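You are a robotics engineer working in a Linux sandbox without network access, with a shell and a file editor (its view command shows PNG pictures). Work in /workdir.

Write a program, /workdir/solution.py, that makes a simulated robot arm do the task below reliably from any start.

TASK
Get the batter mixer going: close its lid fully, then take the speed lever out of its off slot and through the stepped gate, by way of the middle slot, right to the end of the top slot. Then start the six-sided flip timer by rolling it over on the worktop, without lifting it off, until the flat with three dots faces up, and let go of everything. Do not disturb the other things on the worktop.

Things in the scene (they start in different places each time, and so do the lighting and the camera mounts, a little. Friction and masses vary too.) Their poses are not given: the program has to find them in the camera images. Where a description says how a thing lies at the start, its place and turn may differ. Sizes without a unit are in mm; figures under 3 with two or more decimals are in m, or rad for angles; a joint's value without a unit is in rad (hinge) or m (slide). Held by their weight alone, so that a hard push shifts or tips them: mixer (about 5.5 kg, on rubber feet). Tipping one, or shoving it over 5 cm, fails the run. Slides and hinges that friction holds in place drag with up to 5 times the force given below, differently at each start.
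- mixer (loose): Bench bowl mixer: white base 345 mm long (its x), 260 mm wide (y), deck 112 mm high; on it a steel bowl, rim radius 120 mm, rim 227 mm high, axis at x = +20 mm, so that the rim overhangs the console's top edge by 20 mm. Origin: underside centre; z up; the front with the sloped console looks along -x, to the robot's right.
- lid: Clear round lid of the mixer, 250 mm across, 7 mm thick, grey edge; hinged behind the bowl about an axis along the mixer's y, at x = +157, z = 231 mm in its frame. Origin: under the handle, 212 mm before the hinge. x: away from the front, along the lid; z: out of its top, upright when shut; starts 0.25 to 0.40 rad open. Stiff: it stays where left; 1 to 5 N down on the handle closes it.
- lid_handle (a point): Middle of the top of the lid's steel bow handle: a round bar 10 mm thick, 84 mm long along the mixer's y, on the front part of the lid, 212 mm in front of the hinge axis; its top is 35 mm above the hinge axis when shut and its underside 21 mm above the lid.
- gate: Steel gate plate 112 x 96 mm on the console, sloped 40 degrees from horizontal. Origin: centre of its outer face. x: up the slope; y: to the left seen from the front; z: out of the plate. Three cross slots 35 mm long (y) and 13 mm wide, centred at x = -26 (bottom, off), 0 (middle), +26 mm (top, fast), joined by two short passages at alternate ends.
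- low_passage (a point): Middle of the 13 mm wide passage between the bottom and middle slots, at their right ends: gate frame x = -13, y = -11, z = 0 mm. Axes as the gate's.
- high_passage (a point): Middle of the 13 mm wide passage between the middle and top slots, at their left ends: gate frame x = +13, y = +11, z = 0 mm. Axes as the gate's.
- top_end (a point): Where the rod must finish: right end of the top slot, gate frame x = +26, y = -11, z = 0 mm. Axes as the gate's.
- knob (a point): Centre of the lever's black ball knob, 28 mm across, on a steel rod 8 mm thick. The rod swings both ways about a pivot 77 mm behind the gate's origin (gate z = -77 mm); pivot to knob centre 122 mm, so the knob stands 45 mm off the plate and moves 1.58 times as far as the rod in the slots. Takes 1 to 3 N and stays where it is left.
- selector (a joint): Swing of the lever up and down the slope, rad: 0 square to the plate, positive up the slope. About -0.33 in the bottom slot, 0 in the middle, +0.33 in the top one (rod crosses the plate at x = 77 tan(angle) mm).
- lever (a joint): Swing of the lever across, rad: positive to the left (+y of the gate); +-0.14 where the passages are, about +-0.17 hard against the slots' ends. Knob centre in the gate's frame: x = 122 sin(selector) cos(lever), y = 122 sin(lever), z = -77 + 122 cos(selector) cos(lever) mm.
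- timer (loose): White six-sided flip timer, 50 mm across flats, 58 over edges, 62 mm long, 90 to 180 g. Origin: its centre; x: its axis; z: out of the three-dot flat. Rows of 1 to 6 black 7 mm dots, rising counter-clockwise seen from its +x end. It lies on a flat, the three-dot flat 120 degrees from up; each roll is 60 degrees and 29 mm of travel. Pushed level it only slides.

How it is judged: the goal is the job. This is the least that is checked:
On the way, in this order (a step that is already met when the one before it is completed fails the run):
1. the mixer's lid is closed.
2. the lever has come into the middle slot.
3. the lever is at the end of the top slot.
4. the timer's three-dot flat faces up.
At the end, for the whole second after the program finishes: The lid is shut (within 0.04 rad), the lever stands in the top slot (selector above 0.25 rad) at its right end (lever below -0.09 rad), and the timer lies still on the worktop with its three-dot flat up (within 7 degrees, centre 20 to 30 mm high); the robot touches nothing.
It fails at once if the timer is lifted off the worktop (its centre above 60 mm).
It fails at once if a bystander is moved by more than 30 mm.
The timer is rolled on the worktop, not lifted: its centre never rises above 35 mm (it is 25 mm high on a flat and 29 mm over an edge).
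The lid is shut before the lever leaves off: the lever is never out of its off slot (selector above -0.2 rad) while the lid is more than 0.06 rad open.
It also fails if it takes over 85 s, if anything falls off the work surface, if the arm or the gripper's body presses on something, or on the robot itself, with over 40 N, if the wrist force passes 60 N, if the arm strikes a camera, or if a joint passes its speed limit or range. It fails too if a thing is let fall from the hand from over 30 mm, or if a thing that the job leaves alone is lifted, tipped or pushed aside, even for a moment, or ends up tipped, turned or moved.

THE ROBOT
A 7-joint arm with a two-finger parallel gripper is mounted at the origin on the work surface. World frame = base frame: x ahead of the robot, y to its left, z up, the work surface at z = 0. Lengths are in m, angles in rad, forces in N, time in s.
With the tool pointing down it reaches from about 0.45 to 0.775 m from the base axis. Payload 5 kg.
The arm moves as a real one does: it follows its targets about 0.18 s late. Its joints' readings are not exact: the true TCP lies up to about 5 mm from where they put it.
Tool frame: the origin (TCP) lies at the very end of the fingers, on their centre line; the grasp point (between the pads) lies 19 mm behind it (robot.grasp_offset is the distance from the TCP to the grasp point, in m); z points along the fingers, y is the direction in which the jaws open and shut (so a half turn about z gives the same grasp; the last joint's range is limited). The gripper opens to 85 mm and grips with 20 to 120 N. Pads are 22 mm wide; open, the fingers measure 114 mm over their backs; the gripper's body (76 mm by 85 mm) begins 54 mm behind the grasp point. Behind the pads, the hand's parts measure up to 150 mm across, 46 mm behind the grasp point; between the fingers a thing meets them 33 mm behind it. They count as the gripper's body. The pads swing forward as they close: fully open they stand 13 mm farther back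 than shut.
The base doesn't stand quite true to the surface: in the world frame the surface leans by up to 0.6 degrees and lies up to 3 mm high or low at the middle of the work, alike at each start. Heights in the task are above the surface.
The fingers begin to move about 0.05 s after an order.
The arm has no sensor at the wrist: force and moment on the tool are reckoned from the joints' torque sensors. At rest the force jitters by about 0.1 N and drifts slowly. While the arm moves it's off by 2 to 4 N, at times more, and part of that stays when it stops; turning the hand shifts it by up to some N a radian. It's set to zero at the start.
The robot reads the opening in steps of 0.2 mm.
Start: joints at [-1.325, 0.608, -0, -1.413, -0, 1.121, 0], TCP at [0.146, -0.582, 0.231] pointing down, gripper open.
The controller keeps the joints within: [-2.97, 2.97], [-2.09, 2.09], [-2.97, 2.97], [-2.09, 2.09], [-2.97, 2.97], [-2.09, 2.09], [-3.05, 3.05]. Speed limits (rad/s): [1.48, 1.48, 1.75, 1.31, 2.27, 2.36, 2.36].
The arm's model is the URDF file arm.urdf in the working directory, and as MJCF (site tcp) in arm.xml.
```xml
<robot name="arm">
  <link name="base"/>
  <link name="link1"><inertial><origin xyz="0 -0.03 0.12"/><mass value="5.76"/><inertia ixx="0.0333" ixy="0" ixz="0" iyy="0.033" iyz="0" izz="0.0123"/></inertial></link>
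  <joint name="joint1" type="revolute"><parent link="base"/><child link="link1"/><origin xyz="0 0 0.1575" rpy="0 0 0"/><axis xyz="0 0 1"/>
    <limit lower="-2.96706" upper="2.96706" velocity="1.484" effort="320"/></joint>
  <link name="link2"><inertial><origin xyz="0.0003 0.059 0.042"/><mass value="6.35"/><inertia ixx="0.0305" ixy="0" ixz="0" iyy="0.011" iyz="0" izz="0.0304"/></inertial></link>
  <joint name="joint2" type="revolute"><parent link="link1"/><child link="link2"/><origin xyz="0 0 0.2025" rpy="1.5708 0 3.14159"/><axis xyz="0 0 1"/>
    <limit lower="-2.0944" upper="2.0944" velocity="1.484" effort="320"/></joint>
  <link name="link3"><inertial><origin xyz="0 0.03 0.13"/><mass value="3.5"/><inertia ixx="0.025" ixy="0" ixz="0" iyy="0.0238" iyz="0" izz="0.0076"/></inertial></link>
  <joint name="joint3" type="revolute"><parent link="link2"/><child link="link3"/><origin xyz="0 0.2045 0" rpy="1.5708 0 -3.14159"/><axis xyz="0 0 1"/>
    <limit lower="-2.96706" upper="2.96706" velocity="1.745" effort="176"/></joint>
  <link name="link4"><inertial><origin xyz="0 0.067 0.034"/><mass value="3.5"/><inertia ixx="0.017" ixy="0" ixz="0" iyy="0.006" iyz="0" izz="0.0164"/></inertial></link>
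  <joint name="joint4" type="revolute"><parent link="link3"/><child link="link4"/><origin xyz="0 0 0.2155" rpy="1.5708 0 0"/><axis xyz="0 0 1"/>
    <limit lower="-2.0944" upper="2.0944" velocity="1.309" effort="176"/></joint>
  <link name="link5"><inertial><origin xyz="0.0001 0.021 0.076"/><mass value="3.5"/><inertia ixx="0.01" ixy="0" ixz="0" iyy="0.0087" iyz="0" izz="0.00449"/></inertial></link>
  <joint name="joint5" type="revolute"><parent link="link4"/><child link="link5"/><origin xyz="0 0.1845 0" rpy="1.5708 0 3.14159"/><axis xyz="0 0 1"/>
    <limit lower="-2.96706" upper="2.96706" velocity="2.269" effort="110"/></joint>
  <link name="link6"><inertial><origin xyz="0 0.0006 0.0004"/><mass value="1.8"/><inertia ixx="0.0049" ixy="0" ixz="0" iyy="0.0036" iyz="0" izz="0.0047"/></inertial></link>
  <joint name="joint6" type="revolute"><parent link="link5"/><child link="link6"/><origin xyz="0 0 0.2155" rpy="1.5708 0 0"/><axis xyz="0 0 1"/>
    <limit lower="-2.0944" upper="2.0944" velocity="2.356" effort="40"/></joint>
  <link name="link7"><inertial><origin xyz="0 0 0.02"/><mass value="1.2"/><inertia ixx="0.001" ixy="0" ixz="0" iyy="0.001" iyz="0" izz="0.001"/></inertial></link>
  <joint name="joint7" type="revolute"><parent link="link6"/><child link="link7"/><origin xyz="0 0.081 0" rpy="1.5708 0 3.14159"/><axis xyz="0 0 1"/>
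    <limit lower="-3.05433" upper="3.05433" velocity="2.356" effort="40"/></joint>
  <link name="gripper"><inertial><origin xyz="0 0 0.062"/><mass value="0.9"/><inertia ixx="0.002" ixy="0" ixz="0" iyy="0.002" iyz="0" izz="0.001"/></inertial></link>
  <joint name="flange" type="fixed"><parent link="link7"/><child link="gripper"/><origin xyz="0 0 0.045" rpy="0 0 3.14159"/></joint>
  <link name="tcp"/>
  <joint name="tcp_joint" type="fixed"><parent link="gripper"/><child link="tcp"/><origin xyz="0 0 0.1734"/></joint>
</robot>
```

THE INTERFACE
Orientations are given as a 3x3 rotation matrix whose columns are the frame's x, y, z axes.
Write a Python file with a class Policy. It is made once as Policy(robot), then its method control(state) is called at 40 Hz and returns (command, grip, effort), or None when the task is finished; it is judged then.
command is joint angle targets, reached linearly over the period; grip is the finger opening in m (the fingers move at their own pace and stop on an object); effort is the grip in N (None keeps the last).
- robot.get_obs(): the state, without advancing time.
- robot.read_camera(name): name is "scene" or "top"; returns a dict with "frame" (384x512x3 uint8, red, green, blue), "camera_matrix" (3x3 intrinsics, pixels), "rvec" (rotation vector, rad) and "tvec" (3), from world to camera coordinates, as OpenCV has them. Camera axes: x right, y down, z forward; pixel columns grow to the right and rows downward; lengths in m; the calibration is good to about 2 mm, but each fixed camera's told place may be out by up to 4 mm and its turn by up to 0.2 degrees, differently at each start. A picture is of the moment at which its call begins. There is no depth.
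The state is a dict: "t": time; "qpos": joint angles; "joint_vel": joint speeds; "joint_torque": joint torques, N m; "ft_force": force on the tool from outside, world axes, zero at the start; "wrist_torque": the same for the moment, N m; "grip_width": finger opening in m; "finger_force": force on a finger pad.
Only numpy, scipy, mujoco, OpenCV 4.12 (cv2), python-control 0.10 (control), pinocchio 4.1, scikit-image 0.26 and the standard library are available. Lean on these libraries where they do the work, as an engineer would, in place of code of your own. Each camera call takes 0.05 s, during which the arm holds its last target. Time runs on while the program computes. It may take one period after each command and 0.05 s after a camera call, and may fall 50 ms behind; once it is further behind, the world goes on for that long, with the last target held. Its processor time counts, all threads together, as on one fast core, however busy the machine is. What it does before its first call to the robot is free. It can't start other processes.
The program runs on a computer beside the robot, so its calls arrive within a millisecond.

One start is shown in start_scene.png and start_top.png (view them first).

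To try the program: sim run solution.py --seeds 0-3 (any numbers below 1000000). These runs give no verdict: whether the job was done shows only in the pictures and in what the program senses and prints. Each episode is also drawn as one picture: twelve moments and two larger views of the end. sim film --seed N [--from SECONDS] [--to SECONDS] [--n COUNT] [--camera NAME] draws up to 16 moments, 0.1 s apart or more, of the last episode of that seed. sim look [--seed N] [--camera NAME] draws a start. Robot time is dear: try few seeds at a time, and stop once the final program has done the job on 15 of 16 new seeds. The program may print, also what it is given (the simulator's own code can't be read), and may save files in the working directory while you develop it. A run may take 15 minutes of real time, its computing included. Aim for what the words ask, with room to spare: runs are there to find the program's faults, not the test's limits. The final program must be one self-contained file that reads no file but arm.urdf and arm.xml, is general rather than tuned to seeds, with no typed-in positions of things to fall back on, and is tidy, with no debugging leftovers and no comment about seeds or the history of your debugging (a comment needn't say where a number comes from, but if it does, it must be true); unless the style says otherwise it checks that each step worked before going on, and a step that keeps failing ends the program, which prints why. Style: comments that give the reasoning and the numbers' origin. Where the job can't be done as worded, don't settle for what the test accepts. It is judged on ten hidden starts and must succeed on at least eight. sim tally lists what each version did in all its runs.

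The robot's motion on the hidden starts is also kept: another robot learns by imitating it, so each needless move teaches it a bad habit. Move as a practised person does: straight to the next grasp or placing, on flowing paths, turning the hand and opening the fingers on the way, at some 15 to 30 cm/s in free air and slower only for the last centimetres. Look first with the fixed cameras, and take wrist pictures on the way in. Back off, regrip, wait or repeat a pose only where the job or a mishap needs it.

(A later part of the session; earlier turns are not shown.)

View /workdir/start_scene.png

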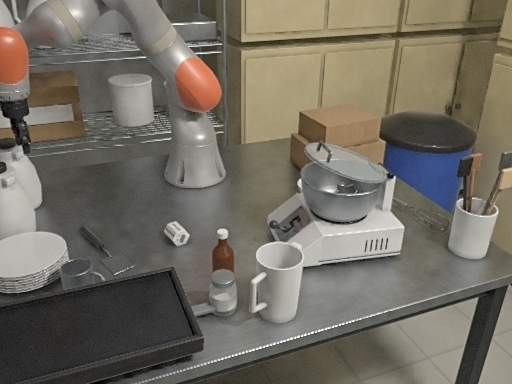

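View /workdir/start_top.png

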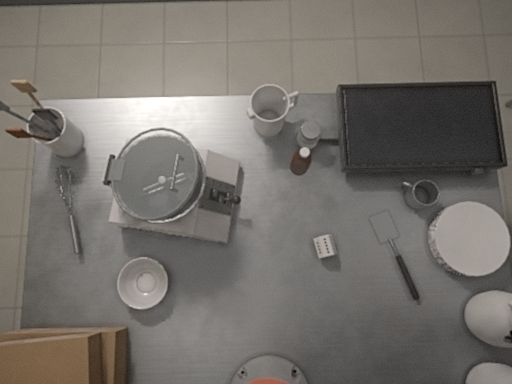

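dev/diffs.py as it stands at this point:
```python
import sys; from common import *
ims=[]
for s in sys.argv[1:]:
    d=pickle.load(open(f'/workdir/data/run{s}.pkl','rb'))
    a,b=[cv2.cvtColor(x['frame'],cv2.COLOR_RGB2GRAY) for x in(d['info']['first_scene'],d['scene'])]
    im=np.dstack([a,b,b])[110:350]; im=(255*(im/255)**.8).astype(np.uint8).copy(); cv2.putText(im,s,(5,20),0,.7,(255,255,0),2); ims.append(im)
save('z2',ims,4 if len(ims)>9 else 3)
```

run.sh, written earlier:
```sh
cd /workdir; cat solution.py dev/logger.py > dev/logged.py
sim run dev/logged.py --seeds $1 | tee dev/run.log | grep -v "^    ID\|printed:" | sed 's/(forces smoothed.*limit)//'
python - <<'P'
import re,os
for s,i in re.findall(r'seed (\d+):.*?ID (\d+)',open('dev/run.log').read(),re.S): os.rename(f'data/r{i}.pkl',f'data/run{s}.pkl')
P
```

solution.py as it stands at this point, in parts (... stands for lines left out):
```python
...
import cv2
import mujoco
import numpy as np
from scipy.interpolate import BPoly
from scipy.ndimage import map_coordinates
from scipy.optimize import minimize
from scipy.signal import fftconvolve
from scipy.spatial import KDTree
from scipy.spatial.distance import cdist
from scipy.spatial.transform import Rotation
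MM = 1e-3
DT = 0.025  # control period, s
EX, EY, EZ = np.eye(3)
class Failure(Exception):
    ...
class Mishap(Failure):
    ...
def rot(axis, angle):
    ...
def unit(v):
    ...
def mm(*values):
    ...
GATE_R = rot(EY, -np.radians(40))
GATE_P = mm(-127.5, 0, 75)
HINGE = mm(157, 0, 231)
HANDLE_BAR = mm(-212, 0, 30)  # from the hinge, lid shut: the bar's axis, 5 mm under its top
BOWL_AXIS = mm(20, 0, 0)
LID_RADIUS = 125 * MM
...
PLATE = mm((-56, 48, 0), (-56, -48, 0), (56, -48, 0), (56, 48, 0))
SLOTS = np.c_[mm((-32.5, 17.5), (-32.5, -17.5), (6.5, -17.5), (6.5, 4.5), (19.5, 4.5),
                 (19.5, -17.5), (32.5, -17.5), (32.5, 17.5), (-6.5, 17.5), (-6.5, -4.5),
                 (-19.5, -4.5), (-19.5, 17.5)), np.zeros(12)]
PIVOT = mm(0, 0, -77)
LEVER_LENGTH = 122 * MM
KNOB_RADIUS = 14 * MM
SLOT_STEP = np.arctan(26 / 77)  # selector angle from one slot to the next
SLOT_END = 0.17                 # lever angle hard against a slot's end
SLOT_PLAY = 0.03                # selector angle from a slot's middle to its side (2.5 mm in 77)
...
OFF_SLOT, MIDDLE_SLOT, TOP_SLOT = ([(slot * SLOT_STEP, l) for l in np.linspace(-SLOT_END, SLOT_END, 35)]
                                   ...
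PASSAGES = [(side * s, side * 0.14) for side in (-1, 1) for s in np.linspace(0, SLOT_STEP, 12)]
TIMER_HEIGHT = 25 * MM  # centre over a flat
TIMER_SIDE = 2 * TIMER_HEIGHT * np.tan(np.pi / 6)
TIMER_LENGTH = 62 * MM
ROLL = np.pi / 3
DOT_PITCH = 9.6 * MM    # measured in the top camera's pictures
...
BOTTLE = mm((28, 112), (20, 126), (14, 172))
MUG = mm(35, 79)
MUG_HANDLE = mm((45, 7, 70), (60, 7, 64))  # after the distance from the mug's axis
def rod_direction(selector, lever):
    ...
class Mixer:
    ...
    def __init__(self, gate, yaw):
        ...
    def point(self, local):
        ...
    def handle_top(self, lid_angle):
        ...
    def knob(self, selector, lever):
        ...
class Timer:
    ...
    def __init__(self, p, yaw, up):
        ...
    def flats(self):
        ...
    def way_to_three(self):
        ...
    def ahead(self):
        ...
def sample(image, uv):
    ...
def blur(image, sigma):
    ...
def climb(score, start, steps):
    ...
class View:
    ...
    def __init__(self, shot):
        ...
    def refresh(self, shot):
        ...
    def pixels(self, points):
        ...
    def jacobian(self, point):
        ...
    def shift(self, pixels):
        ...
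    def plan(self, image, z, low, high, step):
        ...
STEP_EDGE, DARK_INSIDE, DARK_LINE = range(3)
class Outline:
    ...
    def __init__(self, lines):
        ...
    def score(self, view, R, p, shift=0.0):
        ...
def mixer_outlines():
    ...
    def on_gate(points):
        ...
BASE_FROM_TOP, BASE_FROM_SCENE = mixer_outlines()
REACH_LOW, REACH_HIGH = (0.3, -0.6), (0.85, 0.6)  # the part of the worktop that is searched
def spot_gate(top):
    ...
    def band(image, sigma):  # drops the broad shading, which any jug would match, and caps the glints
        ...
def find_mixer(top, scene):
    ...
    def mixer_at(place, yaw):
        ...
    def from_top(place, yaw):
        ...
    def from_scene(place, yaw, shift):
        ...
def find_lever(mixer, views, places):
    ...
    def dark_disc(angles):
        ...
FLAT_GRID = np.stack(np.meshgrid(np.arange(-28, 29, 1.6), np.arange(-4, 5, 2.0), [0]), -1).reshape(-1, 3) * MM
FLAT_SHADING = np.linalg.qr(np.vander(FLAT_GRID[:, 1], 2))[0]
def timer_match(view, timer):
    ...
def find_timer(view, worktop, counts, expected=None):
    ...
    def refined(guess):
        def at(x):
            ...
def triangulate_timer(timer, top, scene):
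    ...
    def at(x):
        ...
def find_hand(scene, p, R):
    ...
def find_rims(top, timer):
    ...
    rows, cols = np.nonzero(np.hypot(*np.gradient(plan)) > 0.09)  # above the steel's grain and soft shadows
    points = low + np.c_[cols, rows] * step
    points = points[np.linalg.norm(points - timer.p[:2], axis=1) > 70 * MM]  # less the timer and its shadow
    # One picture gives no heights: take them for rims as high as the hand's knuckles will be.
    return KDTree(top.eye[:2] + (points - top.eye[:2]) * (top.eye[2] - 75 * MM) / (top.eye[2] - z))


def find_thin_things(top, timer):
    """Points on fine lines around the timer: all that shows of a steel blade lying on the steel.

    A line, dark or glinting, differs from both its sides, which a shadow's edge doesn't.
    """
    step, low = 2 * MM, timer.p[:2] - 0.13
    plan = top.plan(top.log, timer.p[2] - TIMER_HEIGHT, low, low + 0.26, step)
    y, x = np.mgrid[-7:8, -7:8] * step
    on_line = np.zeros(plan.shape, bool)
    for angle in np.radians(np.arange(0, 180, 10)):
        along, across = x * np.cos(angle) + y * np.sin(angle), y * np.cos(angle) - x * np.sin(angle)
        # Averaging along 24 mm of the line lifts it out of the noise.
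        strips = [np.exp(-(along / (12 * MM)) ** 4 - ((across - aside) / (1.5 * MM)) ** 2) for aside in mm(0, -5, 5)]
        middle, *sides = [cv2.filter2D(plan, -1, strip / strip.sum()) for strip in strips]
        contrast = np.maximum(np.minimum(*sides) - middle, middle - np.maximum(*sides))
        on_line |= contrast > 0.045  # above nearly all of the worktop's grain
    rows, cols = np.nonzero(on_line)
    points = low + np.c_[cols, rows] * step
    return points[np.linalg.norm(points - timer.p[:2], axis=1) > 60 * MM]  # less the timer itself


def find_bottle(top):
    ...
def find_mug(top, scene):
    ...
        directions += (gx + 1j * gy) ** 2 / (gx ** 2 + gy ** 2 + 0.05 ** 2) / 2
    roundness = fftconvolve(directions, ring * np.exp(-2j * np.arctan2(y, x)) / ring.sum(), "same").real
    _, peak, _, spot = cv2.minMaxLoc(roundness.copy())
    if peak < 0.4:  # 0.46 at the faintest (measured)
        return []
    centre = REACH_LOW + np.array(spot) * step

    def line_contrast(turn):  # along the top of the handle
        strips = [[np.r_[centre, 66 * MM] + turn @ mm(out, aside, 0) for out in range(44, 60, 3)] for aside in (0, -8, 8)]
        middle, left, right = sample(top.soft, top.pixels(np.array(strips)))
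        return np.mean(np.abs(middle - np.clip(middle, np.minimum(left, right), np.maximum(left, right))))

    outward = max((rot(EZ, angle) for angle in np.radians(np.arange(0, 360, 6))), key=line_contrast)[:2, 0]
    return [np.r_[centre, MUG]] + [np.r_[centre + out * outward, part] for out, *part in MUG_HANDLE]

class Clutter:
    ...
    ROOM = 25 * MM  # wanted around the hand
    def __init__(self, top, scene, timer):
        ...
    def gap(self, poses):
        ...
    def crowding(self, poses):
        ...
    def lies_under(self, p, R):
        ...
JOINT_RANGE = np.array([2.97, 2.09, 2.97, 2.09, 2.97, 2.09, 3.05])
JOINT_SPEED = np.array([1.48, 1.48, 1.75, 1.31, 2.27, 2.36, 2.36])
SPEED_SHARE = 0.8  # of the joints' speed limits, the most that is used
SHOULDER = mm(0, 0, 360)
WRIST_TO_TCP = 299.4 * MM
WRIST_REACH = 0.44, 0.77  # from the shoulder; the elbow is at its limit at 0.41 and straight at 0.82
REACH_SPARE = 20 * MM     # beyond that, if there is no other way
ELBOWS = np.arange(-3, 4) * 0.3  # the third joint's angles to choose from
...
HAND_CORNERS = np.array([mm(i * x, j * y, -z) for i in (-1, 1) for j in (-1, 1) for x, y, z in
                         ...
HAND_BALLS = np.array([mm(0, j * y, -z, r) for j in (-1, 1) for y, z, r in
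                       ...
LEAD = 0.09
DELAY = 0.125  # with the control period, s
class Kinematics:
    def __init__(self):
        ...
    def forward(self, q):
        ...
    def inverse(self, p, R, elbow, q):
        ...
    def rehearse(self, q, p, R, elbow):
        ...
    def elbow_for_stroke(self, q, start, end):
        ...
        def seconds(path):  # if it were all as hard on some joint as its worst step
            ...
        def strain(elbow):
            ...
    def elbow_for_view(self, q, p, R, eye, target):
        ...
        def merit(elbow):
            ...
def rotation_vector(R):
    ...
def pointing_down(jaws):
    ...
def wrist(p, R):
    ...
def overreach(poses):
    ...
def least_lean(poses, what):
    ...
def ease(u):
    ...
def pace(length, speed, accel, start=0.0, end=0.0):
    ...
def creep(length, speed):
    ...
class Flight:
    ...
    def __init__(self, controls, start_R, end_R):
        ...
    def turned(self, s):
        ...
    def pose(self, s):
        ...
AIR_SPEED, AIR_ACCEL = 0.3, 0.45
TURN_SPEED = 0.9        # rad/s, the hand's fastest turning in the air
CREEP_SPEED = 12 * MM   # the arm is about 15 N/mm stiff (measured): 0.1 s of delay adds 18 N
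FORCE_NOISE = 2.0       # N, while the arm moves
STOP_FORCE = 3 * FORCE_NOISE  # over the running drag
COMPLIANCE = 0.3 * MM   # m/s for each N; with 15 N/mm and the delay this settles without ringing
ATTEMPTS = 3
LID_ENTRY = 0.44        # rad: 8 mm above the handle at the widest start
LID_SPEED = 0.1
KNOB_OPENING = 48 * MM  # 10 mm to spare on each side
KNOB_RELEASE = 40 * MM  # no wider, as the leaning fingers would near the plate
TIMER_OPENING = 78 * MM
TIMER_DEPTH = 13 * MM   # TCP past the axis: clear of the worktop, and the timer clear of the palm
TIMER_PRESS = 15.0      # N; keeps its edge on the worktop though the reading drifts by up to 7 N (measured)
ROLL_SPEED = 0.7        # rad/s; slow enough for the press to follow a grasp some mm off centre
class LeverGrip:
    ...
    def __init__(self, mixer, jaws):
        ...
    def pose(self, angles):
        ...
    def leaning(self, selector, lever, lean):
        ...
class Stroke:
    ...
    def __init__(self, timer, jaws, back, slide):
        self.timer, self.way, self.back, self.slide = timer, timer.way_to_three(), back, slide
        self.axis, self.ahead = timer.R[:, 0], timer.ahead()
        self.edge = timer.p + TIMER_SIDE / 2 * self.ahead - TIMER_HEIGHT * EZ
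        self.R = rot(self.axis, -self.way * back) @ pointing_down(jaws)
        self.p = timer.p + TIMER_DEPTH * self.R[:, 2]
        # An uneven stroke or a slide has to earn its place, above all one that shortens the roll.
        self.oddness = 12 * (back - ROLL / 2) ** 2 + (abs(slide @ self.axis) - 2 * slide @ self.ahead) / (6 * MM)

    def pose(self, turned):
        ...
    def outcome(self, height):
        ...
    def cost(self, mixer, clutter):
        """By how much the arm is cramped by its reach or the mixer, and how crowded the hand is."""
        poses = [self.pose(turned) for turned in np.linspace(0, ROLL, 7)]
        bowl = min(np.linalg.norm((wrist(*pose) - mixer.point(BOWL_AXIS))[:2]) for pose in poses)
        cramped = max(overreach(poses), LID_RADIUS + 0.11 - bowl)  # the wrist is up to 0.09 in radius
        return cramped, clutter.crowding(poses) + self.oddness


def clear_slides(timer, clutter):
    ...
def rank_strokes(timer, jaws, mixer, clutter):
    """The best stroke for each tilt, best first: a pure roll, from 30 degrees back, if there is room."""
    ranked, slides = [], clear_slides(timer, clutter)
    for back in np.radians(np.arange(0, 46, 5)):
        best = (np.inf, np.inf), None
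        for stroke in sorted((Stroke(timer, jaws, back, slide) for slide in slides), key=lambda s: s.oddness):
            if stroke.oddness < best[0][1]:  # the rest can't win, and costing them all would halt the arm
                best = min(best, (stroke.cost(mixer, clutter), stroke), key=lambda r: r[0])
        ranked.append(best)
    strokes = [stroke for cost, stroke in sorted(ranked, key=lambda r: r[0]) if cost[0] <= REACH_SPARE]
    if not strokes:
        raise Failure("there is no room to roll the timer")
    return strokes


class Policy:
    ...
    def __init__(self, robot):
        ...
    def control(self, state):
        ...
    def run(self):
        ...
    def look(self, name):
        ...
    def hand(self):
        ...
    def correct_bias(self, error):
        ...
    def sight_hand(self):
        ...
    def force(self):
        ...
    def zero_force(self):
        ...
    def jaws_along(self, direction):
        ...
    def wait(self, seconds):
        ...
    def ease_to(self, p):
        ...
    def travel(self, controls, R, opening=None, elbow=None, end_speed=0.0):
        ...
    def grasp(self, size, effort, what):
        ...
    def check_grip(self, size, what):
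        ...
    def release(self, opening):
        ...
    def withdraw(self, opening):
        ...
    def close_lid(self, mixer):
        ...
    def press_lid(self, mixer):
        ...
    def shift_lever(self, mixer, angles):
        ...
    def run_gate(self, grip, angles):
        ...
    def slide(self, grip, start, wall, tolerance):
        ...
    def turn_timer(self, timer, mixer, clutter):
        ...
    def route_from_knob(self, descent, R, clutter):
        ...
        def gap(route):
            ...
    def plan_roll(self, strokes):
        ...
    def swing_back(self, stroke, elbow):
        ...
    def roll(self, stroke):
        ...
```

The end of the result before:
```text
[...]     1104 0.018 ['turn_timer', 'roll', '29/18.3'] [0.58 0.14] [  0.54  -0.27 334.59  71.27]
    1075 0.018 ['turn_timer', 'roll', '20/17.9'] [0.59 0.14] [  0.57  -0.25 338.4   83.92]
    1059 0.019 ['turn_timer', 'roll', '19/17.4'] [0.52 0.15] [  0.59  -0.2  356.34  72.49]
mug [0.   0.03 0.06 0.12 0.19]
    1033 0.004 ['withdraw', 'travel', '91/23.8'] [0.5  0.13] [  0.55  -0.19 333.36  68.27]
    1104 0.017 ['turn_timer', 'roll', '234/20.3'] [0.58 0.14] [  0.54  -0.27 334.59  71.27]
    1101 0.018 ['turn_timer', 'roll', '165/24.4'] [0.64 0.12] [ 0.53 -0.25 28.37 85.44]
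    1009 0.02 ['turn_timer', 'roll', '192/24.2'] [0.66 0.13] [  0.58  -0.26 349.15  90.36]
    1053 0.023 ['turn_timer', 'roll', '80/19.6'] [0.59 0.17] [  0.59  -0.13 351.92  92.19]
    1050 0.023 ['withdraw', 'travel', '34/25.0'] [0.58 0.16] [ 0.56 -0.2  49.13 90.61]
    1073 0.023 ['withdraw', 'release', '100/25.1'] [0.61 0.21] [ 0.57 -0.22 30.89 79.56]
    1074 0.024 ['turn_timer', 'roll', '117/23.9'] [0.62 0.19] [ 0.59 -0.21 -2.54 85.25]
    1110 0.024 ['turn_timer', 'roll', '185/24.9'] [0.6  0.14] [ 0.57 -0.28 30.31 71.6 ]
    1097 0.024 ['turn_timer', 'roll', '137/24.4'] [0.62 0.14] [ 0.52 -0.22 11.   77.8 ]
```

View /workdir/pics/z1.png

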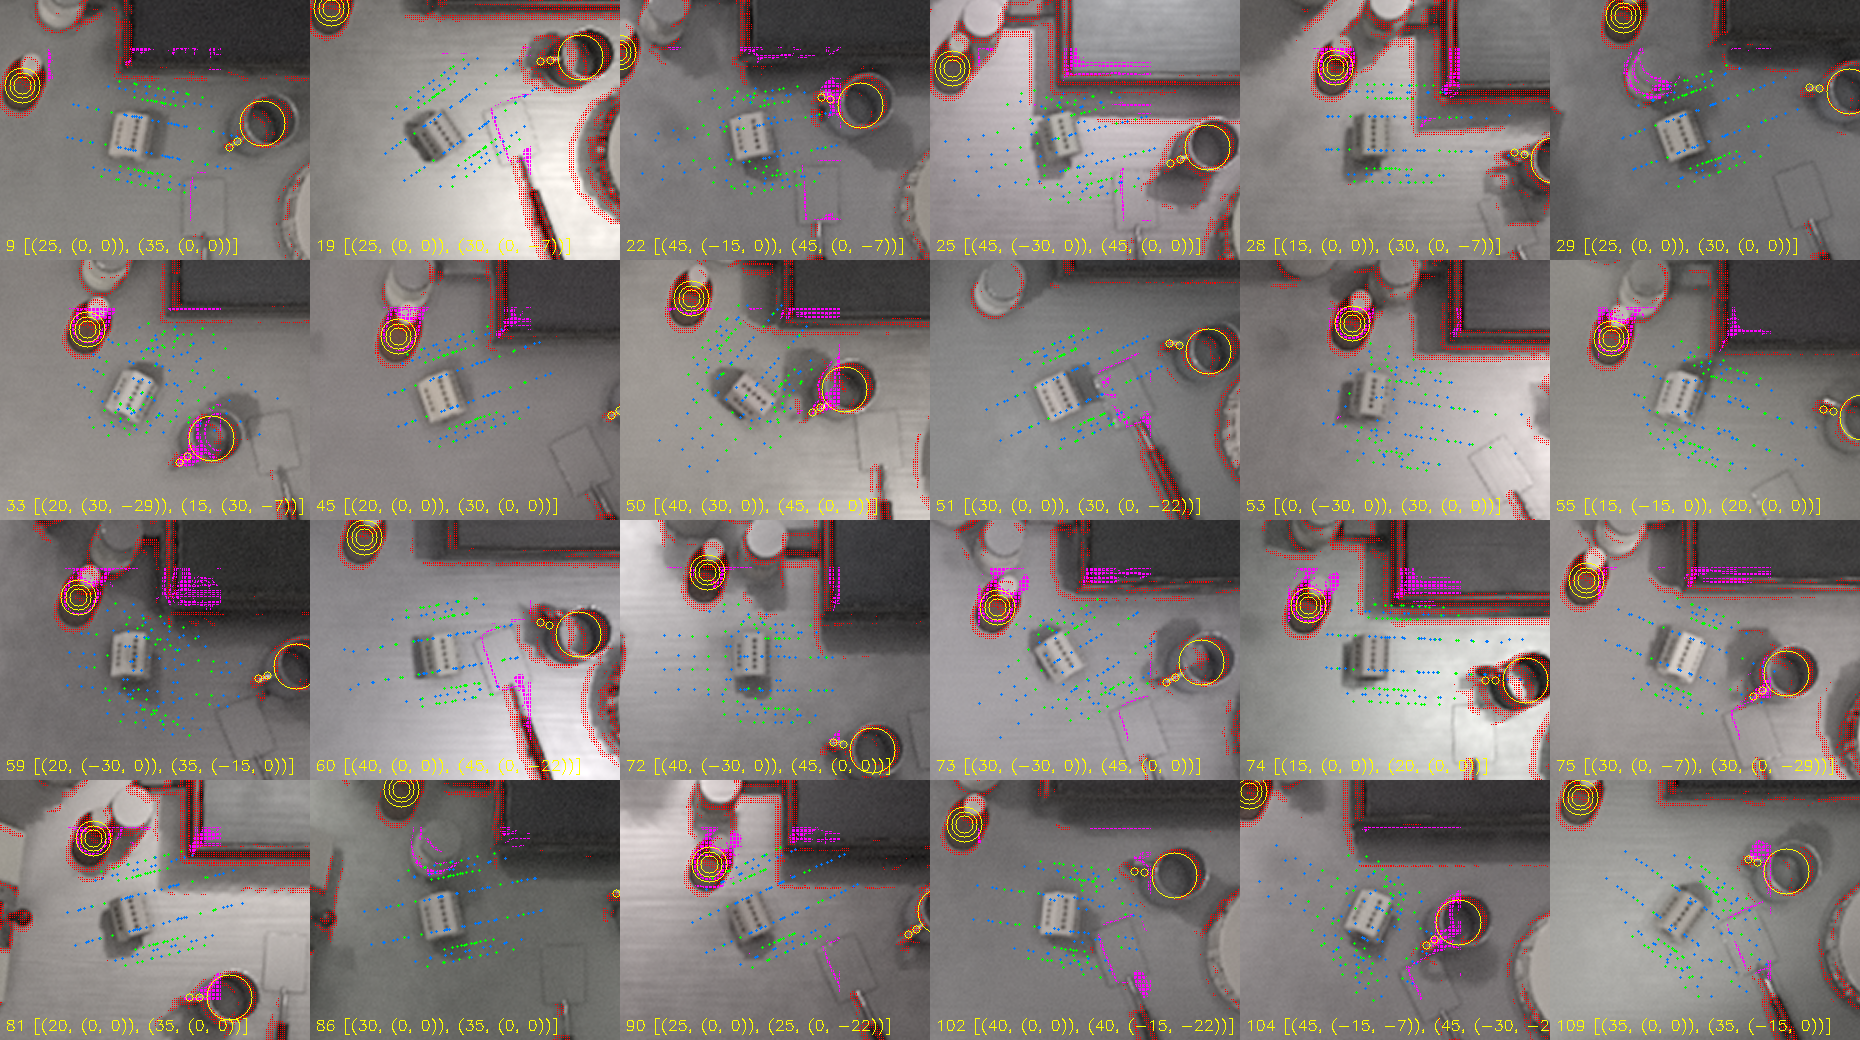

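```bash
cd /workdir && python - <<'E'
s=open('solution.py').read()
def rep(a,b):
    global s
    assert s.count(a)==1,(a,s.count(a))
    s=s.replace(a,b)
rep('''        # An uneven stroke or a slide has to earn its place, above all one that shortens the roll.
        self.oddness = 12 * (back - ROLL / 2) ** 2 + (abs(slide @ self.axis) - 2 * slide @ self.ahead) / (6 * MM)
''','')
rep('''        return cramped, clutter.crowding(poses) + self.oddness
''','''        return cramped, clutter.crowding(poses) + oddness(self.timer, self.back, self.slide)


def oddness(timer, back, slide):
    """An uneven stroke or a slide has to earn its place, above all a slide that shortens the roll."""
    return 12 * (back - ROLL / 2) ** 2 + (abs(slide @ timer.R[:, 0]) - 2 * slide @ timer.ahead()) / (6 * MM)
''')
rep('''    ranked, slides = [], clear_slides(timer, clutter)
''','''    ranked, slides = [], sorted(clear_slides(timer, clutter), key=lambda slide: oddness(timer, 0, slide))
''')
rep('''        for stroke in sorted((Stroke(timer, jaws, back, slide) for slide in slides), key=lambda s: s.oddness):
            if stroke.oddness < best[0][1]:  # the rest can't win, and costing them all would halt the arm
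                best = min(best, (stroke.cost(mixer, clutter), stroke), key=lambda r: r[0])
''','''        for slide in slides:
            if oddness(timer, back, slide) > best[0][1]:  # odder than the crowding is worth
                break
            stroke = Stroke(timer, jaws, back, slide)
            best = min(best, (stroke.cost(mixer, clutter), stroke), key=lambda r: r[0])
''')
rep('''        strips = [[np.r_[centre, 66 * MM] + turn @ mm(out, aside, 0) for out in range(44, 60, 3)] for aside in (0, -8, 8)]
        middle, left, right = sample(top.soft, top.pixels(np.array(strips)))
        return np.mean(np.abs(middle - np.clip(middle, np.minimum(left, right), np.maximum(left, right))))

    outward = max((rot(EZ, angle) for angle in np.radians(np.arange(0, 360, 6))), key=line_contrast)[:2, 0]
''','''        return line_contrast(*sample(top.soft, top.pixels(np.r_[centre, 0] + strips @ turn.T))).mean()

    outward = max((rot(EZ, angle) for angle in np.radians(np.arange(0, 360, 6))), key=handle_contrast)[:2, 0]
''')
rep('''
    def line_contrast(turn):  # along the top of the handle
''','''    strips = np.array([[mm(out, aside, 66) for out in range(44, 60, 3)] for aside in (0, -8, 8)])

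    def handle_contrast(turn):  # along the top of the handle and on both sides of it
''')
rep('''def find_thin_things(top, timer):
    """Points on fine lines around the timer: all that shows of a steel blade lying on the steel.

    A line, dark or glinting, differs from both its sides, which a shadow's edge doesn't.
    """
''','''def line_contrast(middle, left, right):
    """A line, dark or glinting, differs the same way from both its sides, which a shadow's edge doesn't."""
    return np.abs(middle - np.clip(middle, np.minimum(left, right), np.maximum(left, right)))


def find_thin_things(top, timer):
    """Points on fine lines around the timer: all that shows of a steel blade lying on the steel."""
''')
rep('''        middle, *sides = [cv2.filter2D(plan, -1, strip / strip.sum()) for strip in strips]
        contrast = np.maximum(np.minimum(*sides) - middle, middle - np.maximum(*sides))
''','''        contrast = line_contrast(*[cv2.filter2D(plan, -1, strip / strip.sum()) for strip in strips])
''')
open('solution.py','w').write(s)
print([i+1 for i,l in enumerate(s.split('\n')) if len(l)>120])
E
(cd dev; OMP_NUM_THREADS=1 python lay.py "(33,)"; OMP_NUM_THREADS=1 python mock.py real | cut -c1-150 | tail -22 | grep -A3 "^bot\|^mug"); for s in 111 33 122 140; do bash dev/run.sh $s | grep -v "drawn\| run$"; sim tally | tail -2 | head -1 | cut -d';' -f2; done; python dev/summ.py 111 33 122 140; python dev/diffs.py 111 33 122 140
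```

View /workdir/pics/z2.png

```text
[]
[[-1.2 -1.2]
 [ 0.6 -0.2]
 [ 2.2  1.5]]
slides 0.23214285714285715
[(19, [(25, 0, 0), (30, 0, -7)]), (22, [(45, -15, 0), (45, 0, -7)]), (28, [(15, 0, 0), (30, 0, -7)]), (33, [(20, 30, -29), (15, 30, -7)]), (51, [(30, 0, 0), (30, 0, -22)]), (60, [(40, 0, 0), (45, 0, -22)]), (75, [(30, 0, -7), (30, 0, -29)]), (83, [(30, 0, 0), (35, 0, -14)]), (90, [(25, 0, 0), (25, 0, -22)]), (101, [(45, 0, 0), (45, 0, -14)]), (102, [(40, 0, 0), (40, -15, -22)]), (104, [(45, -15, -7), (45, -30, -22)])]
[0.01406302 0.05788924 0.23171857 0.3492894 ]
bot [-0.01  0.02  0.06  0.11  0.16]
    1090 -0.007 ['grasp', 'wait', '-7/17.7'] [0.51 0.21] [ 0.58 -0.2  24.02 90.92]
    1045 0.002 ['grasp', 'wait', '2/17.4'] [0.63 0.11] [ 0.59 -0.17 19.22 83.44]
    1033 0.006 ['turn_timer', 'roll', '8/21.4'] [0.5  0.13] [  0.55  -0.19 333.36  68.27]
--
mug [0.   0.03 0.06 0.12 0.19]
    1033 0.004 ['withdraw', 'travel', '91/23.8'] [0.5  0.13] [  0.55  -0.19 333.36  68.27]
    1104 0.017 ['turn_timer', 'roll', '234/20.3'] [0.58 0.14] [  0.54  -0.27 334.59  71.27]
    1101 0.018 ['turn_timer', 'roll', '165/24.4'] [0.64 0.12] [ 0.53 -0.25 28.37 85.44]
seed 111: ran (28.71 s, 0.63 s of it while the program computed)
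  peaks : {'wrist_N': 22.22, 'joint_speed': 0.63}
    Done: lid shut, lever at the end of the top slot, three dots up.
 peak wrist force 22 N, highest fall 0 mm, largest shift of a thing to be left alone 0 mm
seed 33: ran (28.06 s, 0.53 s of it while the program computed)
  peaks : {'wrist_N': 23.11, 'joint_speed': 0.61}
    Done: lid shut, lever at the end of the top slot, three dots up.
 peak wrist force 23 N, highest fall 0 mm, largest shift of a thing to be left alone 2 mm
seed 122: ran (27.67 s, 0.4 s of it while the program computed)
  peaks : {'wrist_N': 23.52, 'joint_speed': 0.63}
    Done: lid shut, lever at the end of the top slot, three dots up.
 peak wrist force 24 N, highest fall 0 mm, largest shift of a thing to be left alone 4 mm
seed 140: ran (28.86 s, 0.61 s of it while the program computed)
  peaks : {'wrist_N': 19.24, 'joint_speed': 0.73}
    Done: lid shut, lever at the end of the top slot, three dots up.
 peak wrist force 24 N, highest fall 0 mm, largest shift of a thing to be left alone 4 mm
 111 bias [-0.9  5.5 -1.0] off [ 7.7  4.0 -0.8] wmin 26.3 Fmax 14 | dz -0.8 press 11..22 drift -1 | dz -0.8 press 11..25 drift -1 | up 3 match 0.90 dyaw -1 slow 0 tilt [(30, 0, -7), (30, 0, -29)] lever 0.34 -0.19 moved 0.8
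  33 bias [-1.3  1.7 -0.8] off [5.0 2.3 0.6] wmin 26.5 Fmax 17 | dz -1.7 press 9..21 drift 1 | dz -1.6 press 11..24 drift -2 | up 3 match 0.94 dyaw -0 slow 0 tilt [(20, 30, -29), (15, 30, -7)] lever 0.34 -0.17 moved 0.1
 122 bias [1.7 3.6 1.0] off [ 3.6  0.3 -0.6] wmin 26.5 Fmax 14 | dz -0.8 press 9..22 drift -1 | dz -2.8 press 8..23 drift 0 | up 3 match 0.97 dyaw -1 slow 0 tilt [(30, 0, 0), (35, 0, 0)] lever 0.34 -0.19 moved 0.1
 140 bias [0.1 1.6 1.1] off [3.8 1.0 0.2] wmin 26.5 Fmax 15 | dz -1.7 press 10..21 drift -1 | dz -1.9 press 11..19 drift 0 | up 3 match 0.97 dyaw -1 slow 5 tilt [(45, -15, -7), (45, -30, -22)] lever 0.34 -0.17 moved 0.1
```

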